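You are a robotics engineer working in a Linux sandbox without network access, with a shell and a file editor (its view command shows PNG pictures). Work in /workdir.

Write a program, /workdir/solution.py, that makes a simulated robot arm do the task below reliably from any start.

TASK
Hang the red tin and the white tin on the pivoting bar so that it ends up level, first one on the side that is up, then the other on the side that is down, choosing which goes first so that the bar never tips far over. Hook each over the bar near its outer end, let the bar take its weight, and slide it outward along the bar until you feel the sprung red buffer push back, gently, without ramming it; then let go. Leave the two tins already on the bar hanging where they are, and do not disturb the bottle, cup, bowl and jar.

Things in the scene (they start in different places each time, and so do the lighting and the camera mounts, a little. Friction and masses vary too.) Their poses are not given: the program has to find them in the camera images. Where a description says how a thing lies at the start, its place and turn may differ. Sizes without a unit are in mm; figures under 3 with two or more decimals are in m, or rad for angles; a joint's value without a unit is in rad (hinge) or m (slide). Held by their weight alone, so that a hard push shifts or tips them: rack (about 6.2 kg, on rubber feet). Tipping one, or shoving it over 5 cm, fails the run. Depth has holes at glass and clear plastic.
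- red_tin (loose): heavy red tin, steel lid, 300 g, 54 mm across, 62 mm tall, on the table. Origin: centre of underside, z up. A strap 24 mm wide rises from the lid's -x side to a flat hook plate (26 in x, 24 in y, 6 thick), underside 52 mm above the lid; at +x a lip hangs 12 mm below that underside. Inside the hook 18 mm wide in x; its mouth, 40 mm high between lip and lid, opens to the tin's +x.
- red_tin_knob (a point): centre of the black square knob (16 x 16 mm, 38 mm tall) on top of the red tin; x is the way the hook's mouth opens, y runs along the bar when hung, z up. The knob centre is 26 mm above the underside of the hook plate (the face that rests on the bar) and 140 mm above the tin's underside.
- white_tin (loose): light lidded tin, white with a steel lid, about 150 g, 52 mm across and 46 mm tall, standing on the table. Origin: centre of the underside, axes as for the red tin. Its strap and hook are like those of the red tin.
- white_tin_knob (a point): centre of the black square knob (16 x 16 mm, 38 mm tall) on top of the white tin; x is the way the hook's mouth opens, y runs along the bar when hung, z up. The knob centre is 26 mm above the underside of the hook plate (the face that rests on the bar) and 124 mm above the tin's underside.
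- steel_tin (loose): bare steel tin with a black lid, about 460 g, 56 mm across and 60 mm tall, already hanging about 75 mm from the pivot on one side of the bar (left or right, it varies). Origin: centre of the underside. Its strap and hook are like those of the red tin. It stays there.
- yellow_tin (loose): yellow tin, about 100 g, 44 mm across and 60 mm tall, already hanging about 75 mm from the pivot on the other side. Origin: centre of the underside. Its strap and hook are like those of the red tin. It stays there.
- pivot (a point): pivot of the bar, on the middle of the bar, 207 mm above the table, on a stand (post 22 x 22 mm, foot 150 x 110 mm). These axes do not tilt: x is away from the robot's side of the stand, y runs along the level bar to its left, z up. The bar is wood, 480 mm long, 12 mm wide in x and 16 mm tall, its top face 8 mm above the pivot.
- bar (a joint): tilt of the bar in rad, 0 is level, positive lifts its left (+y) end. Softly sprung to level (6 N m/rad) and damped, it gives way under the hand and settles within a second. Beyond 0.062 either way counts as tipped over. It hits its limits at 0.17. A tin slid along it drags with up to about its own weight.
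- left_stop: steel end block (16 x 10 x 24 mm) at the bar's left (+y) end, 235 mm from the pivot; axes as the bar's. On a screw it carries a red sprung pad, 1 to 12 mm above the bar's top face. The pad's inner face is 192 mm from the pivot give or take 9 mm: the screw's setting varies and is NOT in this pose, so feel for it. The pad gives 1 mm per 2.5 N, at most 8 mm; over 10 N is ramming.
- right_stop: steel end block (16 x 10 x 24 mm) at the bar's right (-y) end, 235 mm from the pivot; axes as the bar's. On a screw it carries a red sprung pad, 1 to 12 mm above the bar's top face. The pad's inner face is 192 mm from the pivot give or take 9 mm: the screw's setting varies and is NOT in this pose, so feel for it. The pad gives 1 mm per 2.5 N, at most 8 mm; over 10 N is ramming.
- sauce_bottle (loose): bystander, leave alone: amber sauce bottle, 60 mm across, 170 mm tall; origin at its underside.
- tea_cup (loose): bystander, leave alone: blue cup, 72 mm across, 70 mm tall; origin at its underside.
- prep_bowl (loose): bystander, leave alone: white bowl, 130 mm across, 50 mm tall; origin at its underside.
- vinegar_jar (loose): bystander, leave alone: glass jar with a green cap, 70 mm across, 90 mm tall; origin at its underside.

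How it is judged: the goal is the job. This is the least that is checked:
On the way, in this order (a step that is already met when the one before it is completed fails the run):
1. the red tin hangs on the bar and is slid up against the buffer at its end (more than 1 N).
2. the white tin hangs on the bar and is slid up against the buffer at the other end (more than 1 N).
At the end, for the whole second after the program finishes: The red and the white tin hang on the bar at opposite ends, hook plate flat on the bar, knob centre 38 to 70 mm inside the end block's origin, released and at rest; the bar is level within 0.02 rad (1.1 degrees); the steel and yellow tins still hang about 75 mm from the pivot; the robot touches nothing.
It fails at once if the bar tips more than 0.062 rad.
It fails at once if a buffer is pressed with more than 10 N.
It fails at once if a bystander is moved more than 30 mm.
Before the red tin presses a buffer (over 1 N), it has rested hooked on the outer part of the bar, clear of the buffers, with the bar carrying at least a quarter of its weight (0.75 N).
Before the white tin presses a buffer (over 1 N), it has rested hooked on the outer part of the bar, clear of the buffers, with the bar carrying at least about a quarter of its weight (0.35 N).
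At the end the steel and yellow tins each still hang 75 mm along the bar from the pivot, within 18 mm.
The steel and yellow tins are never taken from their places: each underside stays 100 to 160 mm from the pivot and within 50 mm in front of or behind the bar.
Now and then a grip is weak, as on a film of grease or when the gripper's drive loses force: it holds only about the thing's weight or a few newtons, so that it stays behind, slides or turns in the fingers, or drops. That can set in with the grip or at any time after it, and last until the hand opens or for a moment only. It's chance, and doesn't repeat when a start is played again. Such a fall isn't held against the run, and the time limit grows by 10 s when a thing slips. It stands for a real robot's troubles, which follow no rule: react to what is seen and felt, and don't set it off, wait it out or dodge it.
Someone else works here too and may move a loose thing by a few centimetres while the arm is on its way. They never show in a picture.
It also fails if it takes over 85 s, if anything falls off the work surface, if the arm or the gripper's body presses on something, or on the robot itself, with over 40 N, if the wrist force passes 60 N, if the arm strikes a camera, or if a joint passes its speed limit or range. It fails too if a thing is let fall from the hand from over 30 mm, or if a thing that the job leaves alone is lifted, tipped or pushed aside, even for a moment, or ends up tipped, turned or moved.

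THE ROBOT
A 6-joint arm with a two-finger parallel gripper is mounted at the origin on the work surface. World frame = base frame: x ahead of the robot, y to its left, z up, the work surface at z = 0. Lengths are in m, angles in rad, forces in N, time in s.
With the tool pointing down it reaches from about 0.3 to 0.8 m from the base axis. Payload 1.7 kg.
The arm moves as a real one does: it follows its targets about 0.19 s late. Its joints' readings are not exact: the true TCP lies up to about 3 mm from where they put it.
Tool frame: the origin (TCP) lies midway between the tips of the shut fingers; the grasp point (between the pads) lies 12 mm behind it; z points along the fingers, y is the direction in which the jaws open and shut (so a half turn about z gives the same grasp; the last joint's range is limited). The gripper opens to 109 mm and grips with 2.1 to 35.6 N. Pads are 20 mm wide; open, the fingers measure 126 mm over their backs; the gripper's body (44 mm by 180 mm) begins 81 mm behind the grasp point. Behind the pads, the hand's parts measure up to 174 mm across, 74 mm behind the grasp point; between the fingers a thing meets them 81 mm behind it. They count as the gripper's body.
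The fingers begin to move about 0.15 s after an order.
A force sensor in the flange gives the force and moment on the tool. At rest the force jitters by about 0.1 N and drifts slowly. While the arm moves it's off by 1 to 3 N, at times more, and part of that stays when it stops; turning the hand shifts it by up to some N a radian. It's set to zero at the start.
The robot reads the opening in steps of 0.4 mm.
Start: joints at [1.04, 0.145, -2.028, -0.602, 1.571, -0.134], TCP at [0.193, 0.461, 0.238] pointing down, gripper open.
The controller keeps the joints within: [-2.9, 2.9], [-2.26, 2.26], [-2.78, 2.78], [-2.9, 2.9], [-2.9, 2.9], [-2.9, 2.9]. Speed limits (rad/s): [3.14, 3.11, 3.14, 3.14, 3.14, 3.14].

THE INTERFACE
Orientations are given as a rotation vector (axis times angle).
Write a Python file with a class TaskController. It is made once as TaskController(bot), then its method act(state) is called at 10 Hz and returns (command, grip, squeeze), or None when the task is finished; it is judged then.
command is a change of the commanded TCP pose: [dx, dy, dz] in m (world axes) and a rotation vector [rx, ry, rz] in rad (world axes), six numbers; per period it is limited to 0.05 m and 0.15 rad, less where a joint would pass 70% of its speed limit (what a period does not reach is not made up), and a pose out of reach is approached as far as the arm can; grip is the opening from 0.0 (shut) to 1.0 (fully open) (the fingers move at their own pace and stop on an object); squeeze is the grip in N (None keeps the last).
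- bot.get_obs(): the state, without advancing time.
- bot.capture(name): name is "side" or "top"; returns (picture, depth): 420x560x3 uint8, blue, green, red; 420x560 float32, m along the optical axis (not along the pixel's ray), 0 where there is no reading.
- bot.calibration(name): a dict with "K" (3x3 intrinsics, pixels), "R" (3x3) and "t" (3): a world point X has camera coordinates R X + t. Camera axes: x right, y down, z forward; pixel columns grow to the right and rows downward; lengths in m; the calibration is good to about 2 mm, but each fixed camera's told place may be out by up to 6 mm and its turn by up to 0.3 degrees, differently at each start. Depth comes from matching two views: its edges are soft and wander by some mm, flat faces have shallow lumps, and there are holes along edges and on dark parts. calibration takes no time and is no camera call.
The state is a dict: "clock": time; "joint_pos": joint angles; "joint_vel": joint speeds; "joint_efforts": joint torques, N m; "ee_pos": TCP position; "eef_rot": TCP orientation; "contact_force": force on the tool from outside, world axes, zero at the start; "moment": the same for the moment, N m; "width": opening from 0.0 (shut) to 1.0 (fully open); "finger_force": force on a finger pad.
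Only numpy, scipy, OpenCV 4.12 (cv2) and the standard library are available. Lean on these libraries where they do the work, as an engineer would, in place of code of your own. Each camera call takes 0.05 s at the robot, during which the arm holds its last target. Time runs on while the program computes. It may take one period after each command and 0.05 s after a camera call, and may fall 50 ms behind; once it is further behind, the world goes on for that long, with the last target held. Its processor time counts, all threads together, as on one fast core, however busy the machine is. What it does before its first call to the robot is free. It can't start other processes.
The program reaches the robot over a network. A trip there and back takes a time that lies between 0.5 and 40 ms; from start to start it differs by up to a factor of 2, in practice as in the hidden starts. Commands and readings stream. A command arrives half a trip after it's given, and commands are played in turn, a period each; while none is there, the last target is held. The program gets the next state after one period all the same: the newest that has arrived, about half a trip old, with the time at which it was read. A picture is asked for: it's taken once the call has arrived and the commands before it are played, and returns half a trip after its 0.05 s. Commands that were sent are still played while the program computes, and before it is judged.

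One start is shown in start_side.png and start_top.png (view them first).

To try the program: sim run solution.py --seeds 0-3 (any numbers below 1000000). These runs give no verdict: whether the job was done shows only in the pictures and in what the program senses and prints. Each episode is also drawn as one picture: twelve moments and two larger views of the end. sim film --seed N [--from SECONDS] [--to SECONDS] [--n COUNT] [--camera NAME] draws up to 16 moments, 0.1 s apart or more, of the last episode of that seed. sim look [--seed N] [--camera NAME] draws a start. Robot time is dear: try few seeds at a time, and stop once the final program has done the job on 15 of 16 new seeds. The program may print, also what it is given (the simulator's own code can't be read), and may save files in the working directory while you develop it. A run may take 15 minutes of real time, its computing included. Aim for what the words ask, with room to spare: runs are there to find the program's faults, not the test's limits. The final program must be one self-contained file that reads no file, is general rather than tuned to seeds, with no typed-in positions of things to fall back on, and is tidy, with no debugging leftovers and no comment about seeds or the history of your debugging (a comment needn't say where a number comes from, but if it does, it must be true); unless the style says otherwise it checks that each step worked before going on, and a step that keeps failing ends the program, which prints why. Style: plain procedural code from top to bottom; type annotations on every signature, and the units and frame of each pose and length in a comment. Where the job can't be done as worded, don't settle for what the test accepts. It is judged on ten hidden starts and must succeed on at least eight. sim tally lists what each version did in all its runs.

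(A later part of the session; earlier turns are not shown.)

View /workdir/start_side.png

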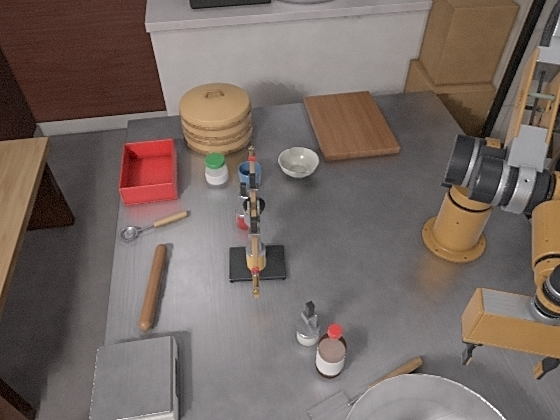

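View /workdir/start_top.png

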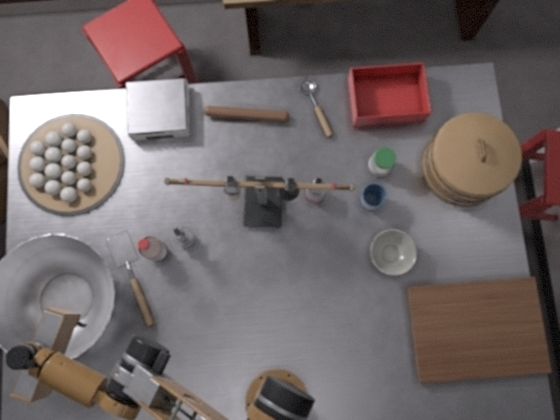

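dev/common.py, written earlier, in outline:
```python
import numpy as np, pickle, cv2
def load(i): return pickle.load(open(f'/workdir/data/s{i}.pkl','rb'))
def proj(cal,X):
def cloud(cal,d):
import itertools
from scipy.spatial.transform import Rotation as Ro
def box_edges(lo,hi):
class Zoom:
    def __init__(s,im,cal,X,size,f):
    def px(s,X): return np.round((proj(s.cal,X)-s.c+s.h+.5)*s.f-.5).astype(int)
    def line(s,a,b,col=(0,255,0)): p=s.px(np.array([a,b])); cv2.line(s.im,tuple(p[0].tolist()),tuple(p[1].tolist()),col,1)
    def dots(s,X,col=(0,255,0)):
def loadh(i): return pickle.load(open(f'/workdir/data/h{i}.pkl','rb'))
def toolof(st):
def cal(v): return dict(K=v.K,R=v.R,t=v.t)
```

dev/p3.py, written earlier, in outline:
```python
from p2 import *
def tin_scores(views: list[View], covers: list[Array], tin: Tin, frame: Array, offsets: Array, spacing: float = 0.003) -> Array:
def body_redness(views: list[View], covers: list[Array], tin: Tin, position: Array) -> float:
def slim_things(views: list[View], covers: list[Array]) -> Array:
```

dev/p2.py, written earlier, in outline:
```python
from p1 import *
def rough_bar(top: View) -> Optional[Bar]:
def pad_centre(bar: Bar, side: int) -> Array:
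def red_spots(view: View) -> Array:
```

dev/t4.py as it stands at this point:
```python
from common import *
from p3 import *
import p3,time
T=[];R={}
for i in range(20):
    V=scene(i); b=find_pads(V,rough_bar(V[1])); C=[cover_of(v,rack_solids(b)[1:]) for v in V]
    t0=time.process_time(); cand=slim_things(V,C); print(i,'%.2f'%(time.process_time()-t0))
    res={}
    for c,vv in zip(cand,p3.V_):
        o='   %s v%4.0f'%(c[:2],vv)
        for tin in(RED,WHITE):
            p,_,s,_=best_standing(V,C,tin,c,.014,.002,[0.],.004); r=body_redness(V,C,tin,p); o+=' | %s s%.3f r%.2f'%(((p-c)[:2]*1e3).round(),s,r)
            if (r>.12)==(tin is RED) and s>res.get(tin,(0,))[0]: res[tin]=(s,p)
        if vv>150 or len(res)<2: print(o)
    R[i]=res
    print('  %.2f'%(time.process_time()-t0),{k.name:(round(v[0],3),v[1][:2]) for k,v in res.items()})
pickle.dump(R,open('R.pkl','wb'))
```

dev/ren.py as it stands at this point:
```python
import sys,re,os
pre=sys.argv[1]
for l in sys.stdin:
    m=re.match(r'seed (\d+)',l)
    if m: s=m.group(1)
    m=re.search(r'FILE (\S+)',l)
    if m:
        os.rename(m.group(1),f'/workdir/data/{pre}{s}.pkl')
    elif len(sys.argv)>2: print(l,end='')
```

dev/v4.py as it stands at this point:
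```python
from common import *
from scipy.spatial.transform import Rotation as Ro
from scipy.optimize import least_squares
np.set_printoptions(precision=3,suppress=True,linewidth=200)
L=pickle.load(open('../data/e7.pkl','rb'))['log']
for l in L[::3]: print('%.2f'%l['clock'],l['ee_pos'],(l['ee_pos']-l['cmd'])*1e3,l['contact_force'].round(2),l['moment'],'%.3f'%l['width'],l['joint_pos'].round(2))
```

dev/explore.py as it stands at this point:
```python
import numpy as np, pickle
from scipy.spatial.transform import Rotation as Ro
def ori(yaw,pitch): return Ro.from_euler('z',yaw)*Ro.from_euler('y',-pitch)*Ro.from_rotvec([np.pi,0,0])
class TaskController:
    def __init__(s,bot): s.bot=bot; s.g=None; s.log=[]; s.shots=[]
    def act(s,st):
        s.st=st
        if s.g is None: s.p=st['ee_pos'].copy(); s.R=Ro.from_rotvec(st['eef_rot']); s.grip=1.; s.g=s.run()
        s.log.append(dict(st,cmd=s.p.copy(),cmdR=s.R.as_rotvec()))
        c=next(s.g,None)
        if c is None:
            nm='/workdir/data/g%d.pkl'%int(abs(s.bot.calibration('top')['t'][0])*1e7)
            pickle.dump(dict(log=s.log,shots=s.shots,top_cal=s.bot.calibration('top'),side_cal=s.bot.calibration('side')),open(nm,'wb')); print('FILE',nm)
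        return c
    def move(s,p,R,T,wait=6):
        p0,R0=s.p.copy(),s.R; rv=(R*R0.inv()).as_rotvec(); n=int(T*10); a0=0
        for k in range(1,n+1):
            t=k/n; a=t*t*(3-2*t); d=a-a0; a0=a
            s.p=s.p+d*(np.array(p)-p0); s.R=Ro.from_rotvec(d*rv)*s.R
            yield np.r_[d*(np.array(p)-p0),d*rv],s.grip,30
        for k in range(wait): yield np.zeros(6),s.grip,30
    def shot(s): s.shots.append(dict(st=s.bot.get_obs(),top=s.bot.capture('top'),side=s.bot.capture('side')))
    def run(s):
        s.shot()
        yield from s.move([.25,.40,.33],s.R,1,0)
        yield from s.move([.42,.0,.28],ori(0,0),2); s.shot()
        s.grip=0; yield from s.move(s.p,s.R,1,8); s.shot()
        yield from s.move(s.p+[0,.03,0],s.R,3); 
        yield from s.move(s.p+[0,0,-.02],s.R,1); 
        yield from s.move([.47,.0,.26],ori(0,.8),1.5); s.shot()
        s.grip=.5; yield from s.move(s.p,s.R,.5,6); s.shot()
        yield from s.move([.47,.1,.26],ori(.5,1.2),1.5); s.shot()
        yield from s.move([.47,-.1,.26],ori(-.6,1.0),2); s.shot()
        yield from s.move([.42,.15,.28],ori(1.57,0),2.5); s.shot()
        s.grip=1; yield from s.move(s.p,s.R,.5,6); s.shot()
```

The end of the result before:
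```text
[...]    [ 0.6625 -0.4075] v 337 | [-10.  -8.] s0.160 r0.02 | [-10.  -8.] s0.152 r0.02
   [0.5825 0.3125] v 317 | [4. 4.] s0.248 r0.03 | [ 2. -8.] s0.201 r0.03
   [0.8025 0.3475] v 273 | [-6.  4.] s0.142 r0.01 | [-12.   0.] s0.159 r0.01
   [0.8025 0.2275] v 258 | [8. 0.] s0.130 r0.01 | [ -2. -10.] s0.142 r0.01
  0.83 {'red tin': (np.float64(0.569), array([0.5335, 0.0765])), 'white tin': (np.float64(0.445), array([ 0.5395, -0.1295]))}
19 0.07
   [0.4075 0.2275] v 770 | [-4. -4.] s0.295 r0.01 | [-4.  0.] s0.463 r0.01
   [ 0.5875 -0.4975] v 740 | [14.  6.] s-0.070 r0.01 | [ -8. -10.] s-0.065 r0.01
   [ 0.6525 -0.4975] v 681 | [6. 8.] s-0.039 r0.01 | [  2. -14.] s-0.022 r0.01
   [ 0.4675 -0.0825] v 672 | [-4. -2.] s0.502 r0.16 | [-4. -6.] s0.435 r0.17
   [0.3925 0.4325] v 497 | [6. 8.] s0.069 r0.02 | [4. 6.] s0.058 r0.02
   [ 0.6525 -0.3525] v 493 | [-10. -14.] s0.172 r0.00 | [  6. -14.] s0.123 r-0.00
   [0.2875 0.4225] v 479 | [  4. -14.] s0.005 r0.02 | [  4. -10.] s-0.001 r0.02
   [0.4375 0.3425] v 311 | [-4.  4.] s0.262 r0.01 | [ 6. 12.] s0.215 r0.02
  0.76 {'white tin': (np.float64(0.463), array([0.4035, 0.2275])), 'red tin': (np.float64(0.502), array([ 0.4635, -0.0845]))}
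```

```bash
cd /workdir/dev; cat > t5.py <<'E'
from common import *
from p3 import *
T=[]
for i,X in ((4,(.575,-.03,.08)),(11,(.55,.11,.08)),(1,(.555,.125,.08)),(19,(.4635,-.0845,.08))):
    V=scene(i); b=find_pads(V,rough_bar(V[1])); t=[]
    for v in V:
        z=cloud.__globals__['np'].nan_to_num(__import__('common').cloud(cal(v),v.depth)[...,2]); h=cv2.applyColorMap(np.clip(z/0.26*255,0,255).astype(np.uint8),cv2.COLORMAP_TURBO); h[v.depth==0]=0
        c=cover_of(v,rack_solids(b)[1:]); h[(c>0)&(cv2.erode(c,np.ones((3,3)))==0)]=255
        t+=[Zoom(v.image,cal(v),X,(61,61),7).im,Zoom(h,cal(v),X,(61,61),7).im]
    T.append(np.hstack(t))
cv2.imwrite('a.png',np.vstack(T))
E
python3 t5.py
```

View /workdir/dev/a.png

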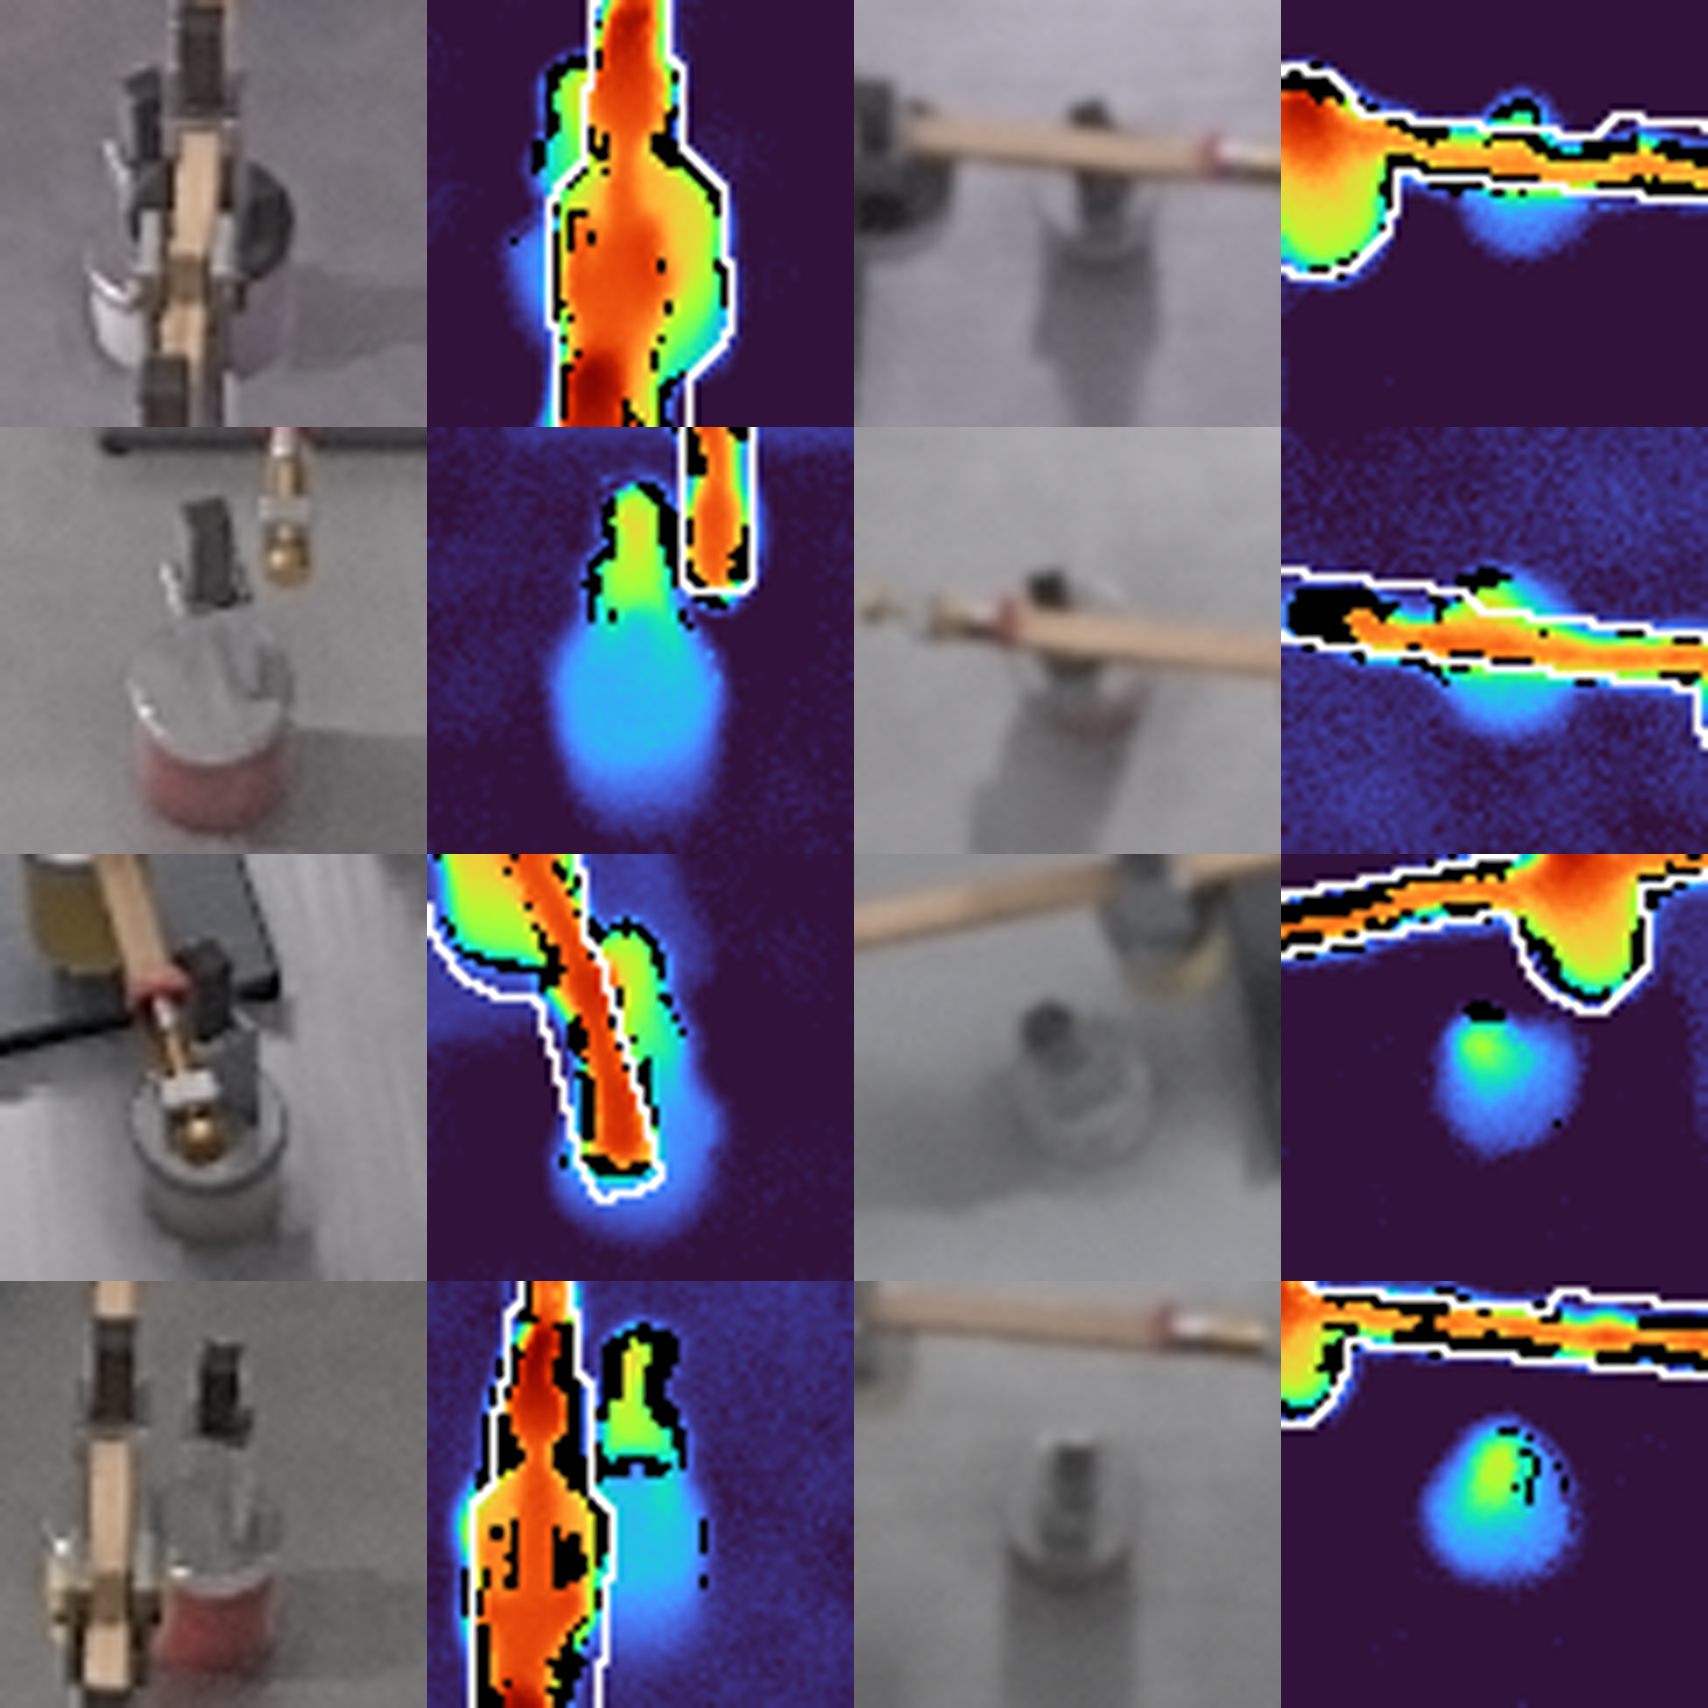

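```bash
cd /workdir/dev; cat > p3.py <<'E'
from p2 import *
# ---------------------------------------------------------------- the arm

SHOULDER_HEIGHT, ARM_OFFSET = 0.2706, 0.0668  # m: above the table; left of the base axis
UPPER_ARM, FOREARM, WRIST_LINK, HAND_LENGTH = 0.3608, 0.2908, 0.2037, 0.2244  # m


def arm_for(tool: Array) -> tuple[Array, bool]:
    """Shoulder, elbow, joint 4 and wrist centre (m, world frame) for a tool pose, and whether the arm has room for it."""
    wrist = tool[:3, 3] - HAND_LENGTH * tool[:3, 2]
    heading = np.arctan2(wrist[1], wrist[0]) - np.arcsin(min(1.0, ARM_OFFSET / np.hypot(*wrist[:2])))
    plane = pose((0, 0, SHOULDER_HEIGHT), yaw=heading) @ pose((0, ARM_OFFSET, 0))  # the links move in its x-z plane
    fingers = plane[:3, :3].T @ tool[:3, 2]
    link = np.arctan2(-fingers[2], -fingers[0])  # this and the next leans are rad from upright, forward positive
    link = np.pi - link if link > 0 else -np.pi - link
    joint4 = place(np.linalg.inv(plane), wrist) - WRIST_LINK * np.array([np.sin(link), 0, np.cos(link)])
    reach = np.linalg.norm(joint4)
    bend = np.arccos(np.clip((reach ** 2 - UPPER_ARM ** 2 - FOREARM ** 2) / (2 * UPPER_ARM * FOREARM), -1, 1))
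    lean = np.arctan2(joint4[0], joint4[2]) - np.arctan2(FOREARM * np.sin(bend), UPPER_ARM + FOREARM * np.cos(bend))
    elbow = UPPER_ARM * np.array([np.sin(lean), 0, np.cos(lean)])
    room = 0.6 < bend < 2.66 and abs(link - lean - bend) < 2.72 and joint4[2] + SHOULDER_HEIGHT > 0.10 and joint4[0] > 0.14
    global Q_; Q_=(heading,lean,-bend,link-lean-bend)
    return np.r_[place(plane, [(0, 0, 0), elbow, joint4]), [wrist]], bool(room)


def arm_solids(tool: Array, opening: float) -> list[Array]:
    """Convex shapes (m, world frame) that enclose the arm and the hand at a tool pose and an opening (m)."""
    joints = np.r_[[(0, 0, 0)], arm_for(tool)[0], [place(tool, (0, 0, -0.21))]]
    ball = grid(*[(-1, 0, 1)] * 3)
    ball = ball / np.maximum(1, np.linalg.norm(ball, axis=1, keepdims=True))
    links = [joints[k:k + 2, None] + radius * ball for k, radius in enumerate((0.10, 0.11, 0.11, 0.05, 0.04))]
    return links + [place(tool, solid) for solid in hand_solids(opening)]


# ---------------------------------------------------------------- finding the tins
KW=0.5
def tin_scores(views: list[View], covers: list[Array], tin: Tin, frame: Array, offsets: Array, spacing: float) -> Array:
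    """How well the pictures show the tin's edges at a pose moved by each offset (m, world axes).

    Edges are sampled at a spacing (m). Covered pixels have no say. A tin in plain view scores about 0.2.
    """
    votes, weights = np.zeros(len(offsets)), np.full(len(offsets), 0.3 / spacing)
    for view, cover in zip(views, covers):
        points, normals, owners = visible_edges(view, tin_solids(tin), frame, spacing)
        pixels = project(view, points + offsets[:, None])
        low, high = np.maximum(pixels.min((0, 1)).astype(int) - 3, 0), np.maximum(pixels.max((0, 1)).astype(int) + 4, 0)
        log_image = np.log(view.image[low[1]:high[1], low[0]:high[0]] + 20)
        if log_image.size:
            strength, knob = edge_strength(log_image, pixels - low, normals), owners == 0
            darker = step_across(log_image.mean(-1), pixels[:, knob] - low, normals[knob], 1.2)
            strength[:, knob] += KW * np.tanh(darker / 0.3)
            free = 1 - sample(cover, pixels)
            votes += np.sum(strength * free, 1)
            weights += free.sum(1)
    return votes / weights


def colours_fit(views: list[View], covers: list[Array], tin: Tin, frame: Array) -> bool:
    """Whether what is uncovered of a tin at a pose has a steel lid and a wall that is red just if the tin is."""
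    walls, lids = [], []
    for view, cover in zip(views, covers):
        eye = place(np.linalg.inv(frame), -view.R.T @ view.t)
        turn, share = grid(np.arctan2(eye[1], eye[0]) + span(1.0, 0.1), np.linspace(0.2, 0.7, 5)).T
        wall = np.c_[tin.radius * np.cos(turn), tin.radius * np.sin(turn), share * tin.height]
        lid = grid(span(0.015, 0.003), span(0.015, 0.003), [tin.height])
        for points, colours in ((wall, walls), (lid, lids)):
            pixels = project(view, place(frame, points))[None]
            colours.extend(sample(view.image, pixels)[sample(cover, pixels) < 0.5])
    red = len(walls) > 0 and np.percentile(redness(np.array(walls)), 85) > 0.075
    global C_; C_=(np.percentile(redness(np.array(walls)), 85) if walls else 0,np.median(warmth(np.array(lids))) if lids else 0)
    return red == (tin is RED) and (len(lids) == 0 or abs(np.median(warmth(np.array(lids)))) < 0.05)


def slim_things(views: list[View], covers: list[Array]) -> Array:
    """Places on the table (m, world frame) within reach where the depth shows something of a tin's size."""
    points, cell = np.concatenate([cloud(view, cover) for view, cover in zip(views, covers)]), 0.005
    edges = (np.arange(0.0, 0.9, cell), np.arange(-0.9, 0.9, cell))
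    lower, upper = (np.minimum(np.histogram2d(*points[(points[:, 2] > low) & (points[:, 2] < high), :2].T, edges)[0], 6)
                    for low, high in ((0.03, 0.085), (0.085, 0.16)))
    distance = np.hypot(*np.meshgrid(span(0.06, cell), span(0.06, cell)))
    around = 1.5 * ((distance > 0.045) & (distance <= 0.06))
    votes = cv2.filter2D(lower, -1, (distance < 0.03) - around) + cv2.filter2D(upper, -1, 3 * (distance < 0.018) - around)
    votes = cv2.GaussianBlur(votes, (0, 0), 1.0)
    peaks = np.argwhere((votes == ndimage.maximum_filter(votes, 11)) & (votes > 40))
    peaks = peaks[np.argsort(-votes[tuple(peaks.T)])]
    places = np.c_[edges[0][peaks[:, 0]] + cell / 2, edges[1][peaks[:, 1]] + cell / 2, np.zeros(len(peaks))]
    global V_; V_=votes[tuple(peaks.T)][abs(np.linalg.norm(places, axis=1) - 0.53) < 0.27]
    return places[abs(np.linalg.norm(places, axis=1) - 0.53) < 0.27][:8]


def best_standing(views: list[View], covers: list[Array], tin: Tin, around: Array, half: float, step: float, yaws: Array, spacing=0.003):
    offsets = grid(span(half, step), span(half, step), [0.0])
    table = np.array([tin_scores(views, covers, tin, pose(around, yaw=yaw), offsets, spacing) for yaw in yaws])
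    turn, shift = np.unravel_index(np.argmax(table), table.shape)
    return around + offsets[shift], yaws[turn], table[turn, shift], table.max(1)
E
cat > t4.py <<'E'
from common import *
from p3 import *
import p3,time
L=pickle.load(open('../data/e7.pkl','rb'))['log']
for l in L[::40]: arm_for(toolof(l)); print(np.array(p3.Q_)-l['joint_pos'][:4])
T=[];R={}
for i in range(20):
    V=scene(i); b=find_pads(V,rough_bar(V[1])); st=loadh(i)['shots'][0]['st']; C=[cover_of(v,rack_solids(b)[1:]+arm_solids(toolof(st),.109)) for v in V]
    t0=time.process_time(); cand=slim_things(V,C)
    res={}
    for c,vv in zip(cand,p3.V_):
        o='   %s v%4.0f'%(c[:2],vv); sh=False
        for tin in(RED,WHITE):
            p,_,s,_=best_standing(V,C,tin,c,.014,.002,[0.],.004); ok=colours_fit(V,C,tin,pose(p)); o+=' | %s s%.3f r%.2f w%.2f'%(((p-c)[:2]*1e3).round(),s,*p3.C_); sh|=s>.09
            if ok and s>res.get(tin,(0,))[0]: res[tin]=(s,p)
        if sh: print(o)
    R[i]=res
    print(i,len(cand),'  %.2f'%(time.process_time()-t0),{k.name:(round(float(v[0]),3),v[1][:2]) for k,v in res.items()})
pickle.dump(R,open('R.pkl','wb'))
E
OMP_NUM_THREADS=1 python3 t4.py
cat > t6.py <<'E'
from common import *
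from p3 import *
import p3,time
R=pickle.load(open('R.pkl','rb')); T=[]
for i in range(20):
    V=scene(i); b=find_pads(V,rough_bar(V[1])); C=[cover_of(v,rack_solids(b)[1:]) for v in V]
    for tin,(s,p) in R[i].items():
        t0=time.process_time(); yaws=np.radians(np.arange(-180,180,7.5)); p,y,s,cur=best_standing(V,C,tin,p,.004,.001,yaws)
        q=[(cur[(k+12*j)%48]) for k in [np.argmax(cur)] for j in range(4)]
        print(i,tin.name,p[:2],np.degrees(y).round(),np.round(q,3),'%.2f'%(time.process_time()-t0))
        z=Zoom(V[0].image,cal(V[0]),p+[0,0,.075],(33,61),6); z2=Zoom(V[0].image,cal(V[0]),p+[0,0,.075],(33,61),6); z.dots(visible_edges(V[0],tin_solids(tin),pose(p,yaw=y),.003)[0])
        pl=np.zeros((60,396,3),np.uint8); cv2.polylines(pl,[np.c_[np.linspace(0,388,48),55-(cur-cur.min())*800].astype(np.int32)],False,(255,255,255)); cv2.line(pl,(198,0),(198,60),(0,0,255)); cv2.putText(pl,f'{i} {np.degrees(y):.0f}',(0,14),0,.5,(0,255,255))
        T.append(np.vstack([np.hstack([z2.im,z.im]),pl]))
while len(T)%20: T.append(T[0]*0)
for n,o in(('a',0),('b',20)): cv2.imwrite(n+'.png',np.vstack([np.hstack(T[k:k+5]) for k in range(o,o+20,5)]))
E
OMP_NUM_THREADS=1 python3 t6.py
```

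View /workdir/dev/a.png

```text
[0.     0.0002 0.0003 0.0001]
[0.     0.0002 0.0003 0.0001]
[0.     0.0002 0.0003 0.0001]
[ 0.0001 -0.0002  0.0002  0.0004]
[ 0.0001 -0.0002  0.0001  0.0003]
[0.0001 0.0001 0.0003 0.0002]
   [0.3775 0.2075] v 820 | [0. 4.] s0.170 r0.19 w-0.01 | [-6. -6.] s0.133 r0.17 w-0.01
   [ 0.4375 -0.1975] v 545 | [6. 6.] s0.117 r0.01 w-0.01 | [ 4. -4.] s0.123 r0.01 w-0.01
   [0.5025 0.3075] v 374 | [-4. -8.] s0.102 r0.02 w0.04 | [ 6. 10.] s0.087 r0.03 w0.03
   [ 0.5125 -0.3325] v 188 | [-4. 14.] s0.122 r0.02 w-0.20 | [ 2. 10.] s0.090 r0.02 w-0.19
0 8   0.74 {'red tin': (0.17, array([0.3775, 0.2115])), 'white tin': (0.123, array([ 0.4415, -0.2015]))}
   [ 0.4625 -0.0725] v 653 | [2. 6.] s0.226 r0.20 w-0.01 | [4. 6.] s0.174 r0.19 w-0.01
   [0.5575 0.1275] v 504 | [-2. -4.] s0.125 r0.02 w-0.01 | [-2. -4.] s0.160 r0.02 w-0.01
   [0.4825 0.2975] v 280 | [-4. -8.] s0.103 r0.02 w0.08 | [ 6. 12.] s0.106 r0.04 w0.07
   [ 0.5575 -0.2975] v 169 | [-6.  4.] s0.146 r0.02 w-0.20 | [-4.  6.] s0.098 r0.02 w-0.15
1 8   0.79 {'red tin': (0.226, array([ 0.4645, -0.0665])), 'white tin': (0.16, array([0.5555, 0.1235]))}
   [0.5225 0.0475] v 765 | [-6.  0.] s0.143 r0.19 w-0.00 | [-4.  2.] s0.138 r0.20 w-0.00
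   [ 0.4075 -0.2125] v 632 | [-2.  6.] s0.115 r0.01 w-0.00 | [-2.  4.] s0.141 r0.01 w-0.00
   [0.5275 0.3175] v 238 | [-2.  0.] s0.116 r0.02 w0.07 | [4. 6.] s0.111 r0.03 w0.06
2 8   0.79 {'red tin': (0.143, array([0.5165, 0.0475])), 'white tin': (0.141, array([ 0.4055, -0.2085]))}
   [0.3975 0.2075] v 768 | [ 2. -4.] s0.110 r0.03 w0.00 | [0. 0.] s0.148 r0.03 w0.00
   [ 0.4675 -0.1675] v 708 | [0. 0.] s0.203 r0.25 w0.00 | [ 2. -2.] s0.155 r0.25 w0.00
   [0.4975 0.3375] v 165 | [  2. -14.] s0.113 r0.03 w0.05 | [12. 10.] s0.106 r0.06 w0.04
   [ 0.5575 -0.3125] v 114 | [0. 0.] s0.125 r0.04 w-0.16 | [0. 0.] s0.106 r0.03 w-0.13
3 8   0.77 {'white tin': (0.148, array([0.3975, 0.2075])), 'red tin': (0.203, array([ 0.4675, -0.1675]))}
   [0.4475 0.0675] v 777 | [0. 2.] s0.203 r0.20 w-0.01 | [ -4. -12.] s0.148 r0.21 w-0.01
   [0.5325 0.3625] v 351 | [  0. -14.] s0.109 r0.04 w0.04 | [6. 8.] s0.085 r0.05 w0.04
   [ 0.5975 -0.0425] v 233 | [-6.  0.] s0.131 r0.04 w-0.01 | [0. 0.] s0.144 r0.04 w-0.01
   [ 0.5325 -0.3225] v 106 | [-2.  6.] s0.099 r0.04 w-0.15 | [2. 4.] s0.062 r0.04 w-0.15
4 8   0.78 {'red tin': (0.203, array([0.4475, 0.0695])), 'white tin': (0.144, array([ 0.5975, -0.0425]))}
   [ 0.4675 -0.1475] v 737 | [2. 6.] s0.163 r0.20 w-0.01 | [0. 4.] s0.128 r0.20 w-0.01
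   [0.5925 0.0375] v 605 | [2. 0.] s0.140 r0.04 w-0.01 | [2. 2.] s0.205 r0.03 w-0.01
   [0.4625 0.3175] v 267 | [ -4. -14.] s0.104 r0.04 w0.05 | [ 4. 14.] s0.091 r0.05 w0.04
5 8   0.77 {'red tin': (0.163, array([ 0.4695, -0.1415])), 'white tin': (0.205, array([0.5945, 0.0395]))}
   [0.4275 0.1925] v 877 | [0. 6.] s0.194 r0.22 w-0.00 | [0. 6.] s0.167 r0.22 w-0.00
   [ 0.5675 -0.1525] v 626 | [0. 4.] s0.161 r0.03 w0.00 | [2. 4.] s0.239 r0.03 w0.00
   [0.5025 0.3275] v 252 | [-4. -4.] s0.112 r0.03 w0.08 | [ 6. 14.] s0.092 r0.05 w0.06
6 8   0.76 {'red tin': (0.194, array([0.4275, 0.1985])), 'white tin': (0.239, array([ 0.5695, -0.1485]))}
   [0.5525 0.0625] v 776 | [2. 4.] s0.182 r0.21 w-0.00 | [2. 0.] s0.161 r0.21 w-0.00
   [ 0.3975 -0.1675] v 584 | [0. 6.] s0.139 r0.01 w-0.00 | [0. 6.] s0.195 r0.01 w-0.00
   [0.4625 0.3025] v 201 | [ -4. -14.] s0.099 r0.02 w0.04 | [ 6. 12.] s0.086 r0.03 w0.04
   [ 0.5225 -0.3725] v 166 | [-2.  2.] s0.109 r0.02 w-0.17 | [0. 0.] s0.084 r0.02 w-0.17
7 8   0.74 {'red tin': (0.182, array([0.5545, 0.0665])), 'white tin': (0.195, array([ 0.3975, -0.1615]))}
   [0.4225 0.1275] v 795 | [-2.  2.] s0.210 r0.18 w-0.01 | [-2.  0.] s0.159 r0.19 w-0.01
   [ 0.4225 -0.1025] v 711 | [ 2. -2.] s0.102 r0.02 w-0.01 | [ 2. -2.] s0.164 r0.02 w-0.01
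   [0.4625 0.3175] v 186 | [-6. -6.] s0.094 r0.02 w0.06 | [ 6. 14.] s0.087 r0.03 w0.06
   [ 0.5225 -0.3725] v 177 | [-6.  4.] s0.120 r0.02 w-0.13 | [-6.  4.] s0.086 r0.02 w-0.13
8 8   0.80 {'red tin': (0.21, array([0.4205, 0.1295])), 'white tin': (0.164, array([ 0.4245, -0.1045]))}
   [0.5025 0.0875] v 807 | [2. 4.] s0.164 r0.14 w-0.01 | [4. 0.] s0.137 r0.15 w-0.00
   [ 0.5375 -0.0825] v 722 | [2. 0.] s0.161 r0.01 w-0.01 | [0. 0.] s0.239 r0.01 w-0.01
   [0.5525 0.3425] v 228 | [0. 2.] s0.106 r0.01 w0.06 | [ -4. -14.] s0.109 r0.01 w0.06
   [ 0.5775 -0.3425] v 200 | [-2.  4.] s0.097 r0.02 w-0.14 | [2. 4.] s0.049 r0.02 w-0.14
9 8   0.71 {'red tin': (0.164, array([0.5045, 0.0915])), 'white tin': (0.239, array([ 0.5375, -0.0825]))}
   [0.4675 0.1175] v 836 | [2. 0.] s0.160 r0.14 w-0.02 | [ 0. -8.] s0.117 r0.15 w-0.02
   [ 0.4475 -0.1075] v 617 | [0. 4.] s0.113 r0.02 w-0.02 | [0. 2.] s0.152 r0.02 w-0.02
10 8   0.83 {'red tin': (0.16, array([0.4695, 0.1175])), 'white tin': (0.152, array([ 0.4475, -0.1055]))}
   [ 0.3875 -0.1825] v 670 | [0. 0.] s0.129 r0.01 w-0.00 | [0. 0.] s0.160 r0.01 w0.00
   [0.5525 0.1075] v 661 | [-2.  6.] s0.197 r0.11 w0.00 | [0. 0.] s0.162 r0.11 w0.00
   [ 0.5275 -0.3825] v 170 | [-4.  0.] s0.105 r0.02 w-0.11 | [-2. -2.] s0.075 r0.02 w-0.11
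   [0.4725 0.3075] v 136 | [4. 2.] s0.113 r0.01 w0.08 | [8. 8.] s0.093 r0.02 w0.07
11 8   0.78 {'white tin': (0.16, array([ 0.3875, -0.1825])), 'red tin': (0.197, array([0.5505, 0.1135]))}
   [0.5525 0.1425] v 761 | [0. 6.] s0.225 r0.17 w-0.00 | [4. 4.] s0.157 r0.18 w-0.00
   [ 0.4275 -0.0325] v 667 | [-4.  2.] s0.124 r0.00 w-0.01 | [0. 2.] s0.163 r0.00 w-0.01
   [0.5025 0.3325] v 245 | [6. 8.] s0.104 r0.02 w0.08 | [ 4. 12.] s0.101 r0.02 w0.08
   [ 0.5125 -0.3125] v 189 | [-6.  4.] s0.113 r0.01 w-0.20 | [-8. -2.] s0.073 r0.01 w-0.19
12 8   0.78 {'red tin': (0.225, array([0.5525, 0.1485])), 'white tin': (0.163, array([ 0.4275, -0.0305]))}
   [0.5775 0.1475] v 792 | [-4.  2.] s0.195 r0.14 w0.00 | [-4. -2.] s0.169 r0.15 w0.00
   [0.4475 0.0025] v 653 | [4. 4.] s0.149 r-0.00 w-0.00 | [4. 2.] s0.192 r-0.00 w-0.00
   [0.4975 0.3125] v 257 | [ -4. -14.] s0.090 r0.01 w0.06 | [ 2. 12.] s0.094 r0.02 w0.05
   [ 0.5475 -0.2975] v 188 | [-4.  6.] s0.113 r0.01 w-0.13 | [-4. -8.] s0.072 r0.02 w-0.13
13 8   0.63 {'red tin': (0.195, array([0.5735, 0.1495])), 'white tin': (0.192, array([0.4515, 0.0045]))}
   [0.5225 0.1325] v 723 | [ 0. -2.] s0.142 r0.03 w-0.01 | [0. 0.] s0.170 r0.02 w-0.01
   [ 0.5125 -0.1125] v 689 | [2. 6.] s0.238 r0.19 w-0.00 | [2. 4.] s0.188 r0.19 w-0.00
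   [0.4975 0.3025] v 295 | [-2. -4.] s0.097 r0.02 w0.07 | [ -2. -10.] s0.094 r0.03 w0.07
   [ 0.5125 -0.3325] v 169 | [-2.  8.] s0.126 r0.03 w-0.20 | [0. 6.] s0.088 r0.03 w-0.18
14 8   0.81 {'white tin': (0.17, array([0.5225, 0.1325])), 'red tin': (0.238, array([ 0.5145, -0.1065]))}
   [ 0.4525 -0.0625] v 700 | [0. 0.] s0.251 r0.19 w-0.00 | [0. 0.] s0.222 r0.19 w-0.00
   [ 0.4425 -0.1525] v 508 | [0. 4.] s0.148 r0.02 w-0.00 | [0. 2.] s0.198 r0.02 w-0.00
   [0.5125 0.3675] v 291 | [ -8. -14.] s0.098 r0.02 w0.04 | [-2. 10.] s0.094 r0.03 w0.03
   [ 0.5625 -0.3325] v 214 | [-10.   2.] s0.110 r0.03 w-0.13 | [-6.  0.] s0.066 r0.03 w-0.07
15 8   0.81 {'red tin': (0.251, array([ 0.4525, -0.0625])), 'white tin': (0.198, array([ 0.4425, -0.1505]))}
   [0.4475 0.0425] v 795 | [2. 0.] s0.212 r0.20 w-0.00 | [2. 0.] s0.166 r0.21 w-0.00
   [ 0.5075 -0.1075] v 704 | [-6.  0.] s0.108 r-0.00 w-0.01 | [0. 0.] s0.138 r-0.00 w-0.01
   [0.4925 0.3075] v 244 | [4. 2.] s0.099 r0.02 w0.08 | [ 2. 10.] s0.117 r0.02 w0.07
   [ 0.5375 -0.3525] v 183 | [-4.  8.] s0.107 r0.01 w-0.20 | [2. 6.] s0.079 r0.02 w-0.20
16 8   0.79 {'red tin': (0.212, array([0.4495, 0.0425])), 'white tin': (0.138, array([ 0.5075, -0.1075]))}
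   [0.4525 0.1575] v 871 | [2. 4.] s0.198 r0.21 w-0.01 | [ 0. -6.] s0.150 r0.20 w-0.01
   [ 0.5225 -0.1525] v 676 | [4. 0.] s0.140 r0.02 w-0.01 | [4. 0.] s0.205 r0.02 w-0.00
   [0.4775 0.3175] v 251 | [ -4. -10.] s0.092 r0.02 w0.05 | [ 6. 10.] s0.085 r0.04 w0.04
   [ 0.5275 -0.3225] v 178 | [2. 4.] s0.109 r0.04 w-0.15 | [10.  0.] s0.087 r0.04 w-0.13
17 8   0.75 {'red tin': (0.198, array([0.4545, 0.1615])), 'white tin': (0.205, array([ 0.5265, -0.1525]))}
   [0.5375 0.0725] v 781 | [-4.  4.] s0.206 r0.21 w-0.01 | [-2.  4.] s0.175 r0.21 w-0.01
   [ 0.5375 -0.1275] v 617 | [-2.  4.] s0.142 r0.01 w-0.02 | [ 2. -2.] s0.166 r0.01 w-0.02
   [0.5825 0.3125] v 299 | [4. 4.] s0.092 r0.03 w0.07 | [ 2. -8.] s0.077 r0.03 w0.06
18 8   0.81 {'red tin': (0.206, array([0.5335, 0.0765])), 'white tin': (0.166, array([ 0.5395, -0.1295]))}
   [0.4075 0.2275] v 752 | [-4. -4.] s0.111 r0.01 w0.00 | [-4.  0.] s0.179 r0.01 w0.00
   [ 0.4675 -0.0825] v 663 | [-4. -2.] s0.197 r0.17 w-0.00 | [-4. -6.] s0.175 r0.18 w0.00
   [0.4375 0.3425] v 294 | [-4.  4.] s0.100 r0.01 w0.06 | [ 6. 12.] s0.084 r0.02 w0.05
   [ 0.5575 -0.3775] v 188 | [-2.  4.] s0.124 r0.02 w-0.19 | [0. 4.] s0.088 r0.02 w-0.19
19 8   0.81 {'white tin': (0.179, array([0.4035, 0.2275])), 'red tin': (0.197, array([ 0.4635, -0.0845]))}
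0 red tin [0.3775 0.2095] 15.0 [0.211 0.199 0.2   0.199] 1.03
0 white tin [ 0.4415 -0.1975] -150.0 [0.167 0.159 0.156 0.154] 0.83
1 red tin [ 0.4645 -0.0675] -22.0 [0.297 0.288 0.285 0.264] 0.93
1 white tin [0.5585 0.1245] -150.0 [0.214 0.201 0.2   0.194] 0.98
2 red tin [0.5185 0.0495] 15.0 [0.166 0.158 0.16  0.16 ] 1.07
2 white tin [ 0.4065 -0.2095] 142.0 [0.196 0.186 0.194 0.191] 1.03
3 white tin [0.3995 0.2055] -22.0 [0.224 0.198 0.212 0.209] 1.00
3 red tin [ 0.4675 -0.1695] -112.0 [0.24  0.237 0.239 0.219] 0.96
4 red tin [0.4475 0.0675] 15.0 [0.22  0.199 0.205 0.217] 1.12
4 white tin [ 0.5955 -0.0435] -82.0 [0.211 0.21  0.187 0.178] 1.04
5 red tin [ 0.4675 -0.1445] -30.0 [0.224 0.216 0.208 0.213] 1.07
5 white tin [0.5945 0.0405] 0.0 [0.203 0.182 0.192 0.177] 1.07
6 red tin [0.4275 0.1975] -112.0 [0.24  0.236 0.227 0.22 ] 1.08
6 white tin [ 0.5685 -0.1485] 0.0 [0.259 0.233 0.258 0.238] 1.02
7 red tin [0.5535 0.0655] 30.0 [0.262 0.25  0.242 0.252] 1.10
7 white tin [ 0.3965 -0.1635] -15.0 [0.23  0.221 0.226 0.222] 1.12
8 red tin [0.4205 0.1305] 172.0 [0.206 0.19  0.203 0.19 ] 1.10
8 white tin [ 0.4245 -0.1045] -82.0 [0.178 0.173 0.172 0.173] 1.11
9 red tin [0.5045 0.0915] 150.0 [0.184 0.167 0.177 0.175] 1.08
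9 white tin [ 0.5375 -0.0825] 0.0 [0.25  0.243 0.24  0.249] 1.04
10 red tin [0.4675 0.1175] -15.0 [0.185 0.178 0.176 0.178] 1.07
10 white tin [ 0.4465 -0.1055] -22.0 [0.182 0.174 0.17  0.166] 1.12
11 white tin [ 0.3885 -0.1835] -60.0 [0.178 0.176 0.168 0.172] 1.14
11 red tin [0.5505 0.1115] -90.0 [0.207 0.199 0.193 0.201] 1.06
12 red tin [0.5535 0.1465] -98.0 [0.237 0.221 0.224 0.225] 1.12
12 white tin [ 0.4265 -0.0295] -165.0 [0.182 0.17  0.18  0.17 ] 1.06
13 red tin [0.5765 0.1515] 15.0 [0.216 0.186 0.205 0.202] 1.11
13 white tin [0.4515 0.0045] -22.0 [0.236 0.229 0.22  0.233] 1.07
14 white tin [0.5225 0.1345] 22.0 [0.211 0.191 0.199 0.205] 1.02
14 red tin [ 0.5135 -0.1075] -7.0 [0.269 0.256 0.259 0.239] 1.07
15 red tin [ 0.4515 -0.0635] -98.0 [0.274 0.268 0.266 0.264] 1.04
15 white tin [ 0.4415 -0.1505] -15.0 [0.25  0.238 0.238 0.238] 0.99
16 red tin [0.4495 0.0435] 15.0 [0.243 0.228 0.239 0.235] 1.03
16 white tin [ 0.5075 -0.1045] -142.0 [0.17  0.152 0.16  0.159] 0.99
17 red tin [0.4555 0.1615] 15.0 [0.217 0.199 0.202 0.203] 0.93
17 white tin [ 0.5255 -0.1525] 172.0 [0.217 0.203 0.214 0.212] 1.00
18 red tin [0.5345 0.0755] -98.0 [0.237 0.226 0.229 0.226] 1.07
18 white tin [ 0.5375 -0.1275] -30.0 [0.227 0.216 0.21  0.21 ] 1.02
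19 white tin [0.4035 0.2275] -98.0 [0.187 0.187 0.178 0.174] 1.03
19 red tin [ 0.4625 -0.0865] -15.0 [0.236 0.212 0.219 0.221] 0.97
```

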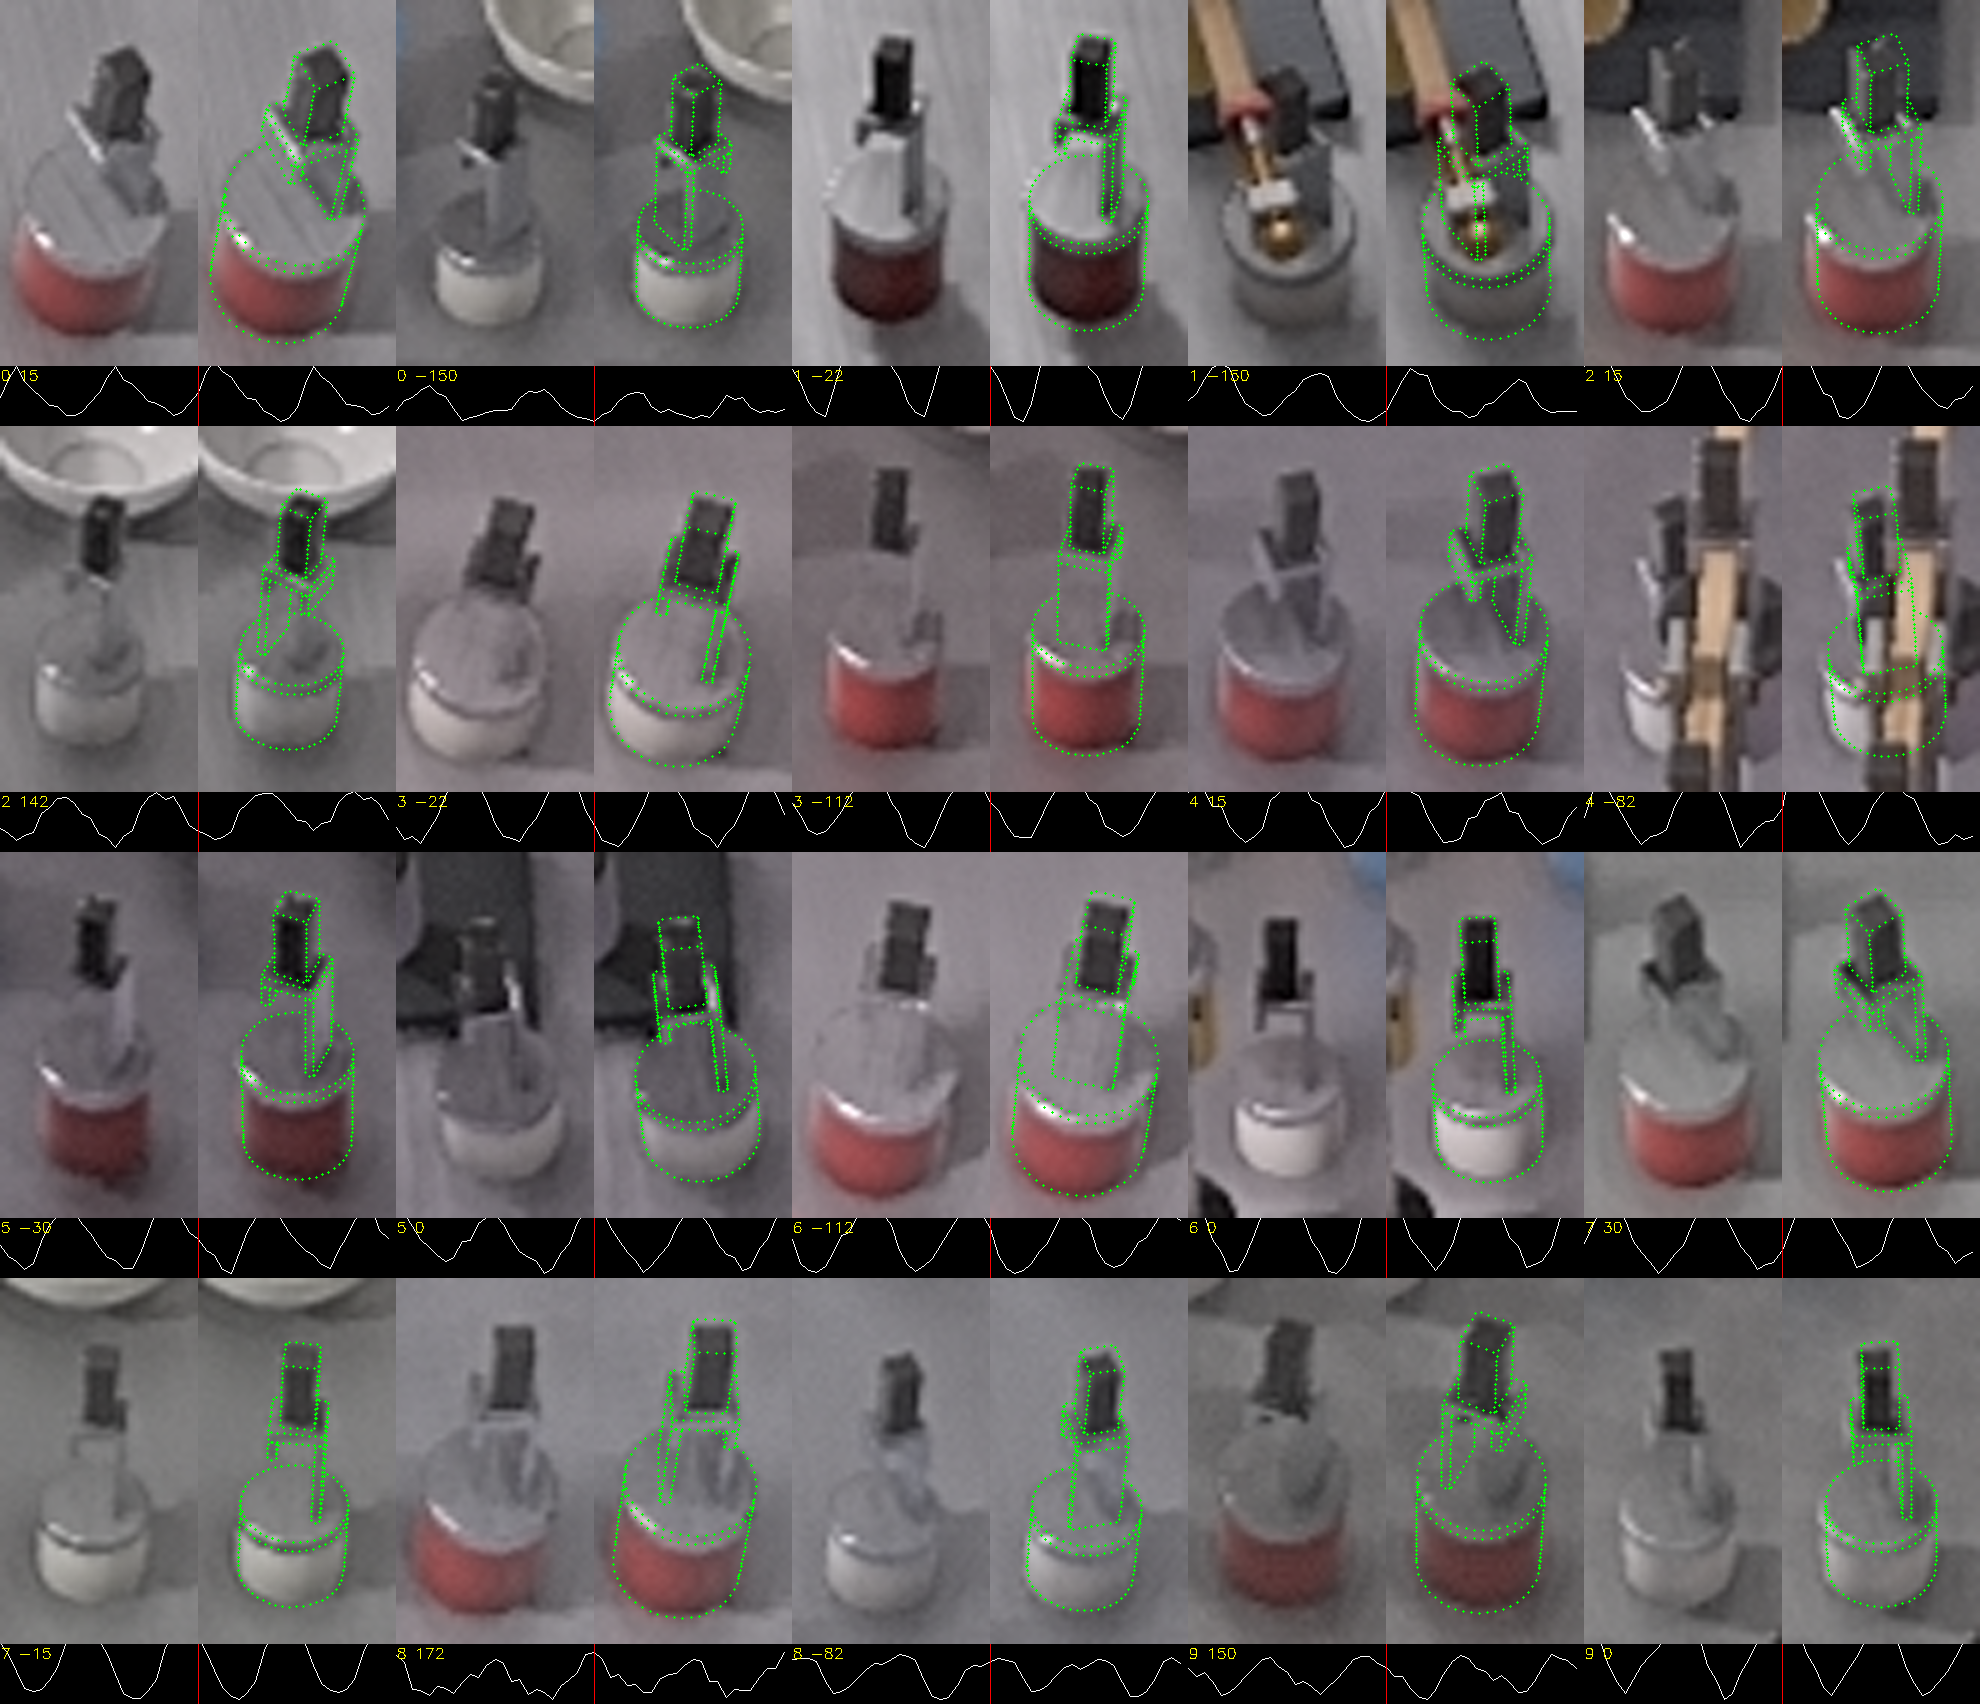

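```bash
cd /workdir; python3 - <<'E'
s=open('dev/explore.py').read()
s=s[:s.index('    def run(s):')]+'''    def pr(s,t): print(t,'w %.1f'%(s.st['width']*109),np.round(s.st['contact_force'],2),np.round(s.st['moment'],3),round(s.st['finger_force'],1))
    def run(s):
        s.grip=.5
        yield from s.move([.22,.44,.30],s.R,.5,0)
        for xy,z,yaw,pi in (((.5535,.0655),.146,0,.5),((.3965,-.1635),.130,.05,0)):
            R=ori(yaw,pi); g=np.r_[xy,z]+R.apply([0,0,.012])
            yield from s.move(g+R.apply([0,0,-.12]),R,2,2)
            yield from s.move(g,R,1.2,5); s.shot(); s.pr('open'); s.grip=0
            for k in range(5):
                yield from s.move(g,R,.1,2); s.pr('close')
            yield from s.move(g+[0,0,.02],R,.6,0)
            for k in range(4):
                yield from s.move(s.p,R,.1,3); s.pr('up')
            s.shot()
            yield from s.move(g,R,.6,3); s.grip=.5; yield from s.move(g,R,.1,6); s.pr('released')
            yield from s.move(g+R.apply([0,0,-.12]),R,1,2); s.shot()
'''
open('dev/explore4.py','w').write(s)
E
sim run dev/explore4.py --seeds 7 | python3 dev/ren.py k v
```

```text
seed 7: ran (23.45 s)
  peaks (forces smoothed over 0.04 s; joint_speed as a share of its limit): {'wrist_N': 3.29, 'joint_speed': 0.35}
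  printed:
    open w 54.4 [-2.2  -3.29  1.02] [-0.046  0.306 -0.045] 0.0
    close w 39.9 [-1.85 -2.78  1.4 ] [-0.034  0.303 -0.045] 0.0
    close w 19.6 [-1.97 -3.29  0.97] [-0.072  0.359 -0.071] 30.0
    close w 19.6 [-1.91 -3.09  0.97] [-0.081  0.358 -0.067] 30.0
    close w 19.6 [-2.03 -3.33  1.3 ] [-0.101  0.355 -0.068] 30.0
    close w 19.6 [-1.96 -3.33  1.36] [-0.094  0.362 -0.078] 30.0
    up w 19.6 [-2.07 -3.08 -2.17] [-0.051  0.573 -0.044] 30.0
    up w 19.6 [-1.45 -3.05 -1.81] [-0.051  0.568 -0.052] 30.0
    up w 19.6 [-1.61 -2.92 -2.06] [-0.038  0.566 -0.046] 30.0
    up w 19.6 [-1.52 -3.19 -2.21] [-0.045  0.566 -0.054] 30.0
    released w 54.4 [-2.01 -2.75  0.84] [-0.033  0.309 -0.035] 0.0
    open w 54.4 [ 0.18 -3.21  0.15] [-0.076  0.008 -0.031] 0.0
    close w 39.9 [-0.35 -3.29  0.46] [-0.077  0.002 -0.033] 0.0
    close w 18.5 [-0.18 -3.11  0.43] [-0.078 -0.008 -0.025] 30.0
    close w 18.5 [-0.14 -2.97  0.44] [-0.075 -0.017 -0.02 ] 30.0
    close w 18.5 [-0.4  -3.08  0.38] [-0.077 -0.014 -0.02 ] 30.0
    close w 18.5 [-0.4  -3.15  0.25] [-0.077 -0.015 -0.025] 30.0
    up w 18.5 [-0.46 -2.83 -2.18] [-0.074  0.017 -0.022] 30.0
    up w 18.5 [-0.46 -2.85 -1.74] [-0.081  0.016 -0.022] 30.0
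    up w 18.5 [-0.7  -3.13 -1.83] [-0.08   0.017 -0.024] 30.0
    up w 18.5 [-0.8  -3.21 -2.01] [-0.088  0.013 -0.025] 30.0
    released w 54.4 [-0.05 -2.92  0.64] [-0.062  0.006 -0.027] 0.0
seed 7 drawn, picture: /workdir/pics/film_50_7.png
1 run
```

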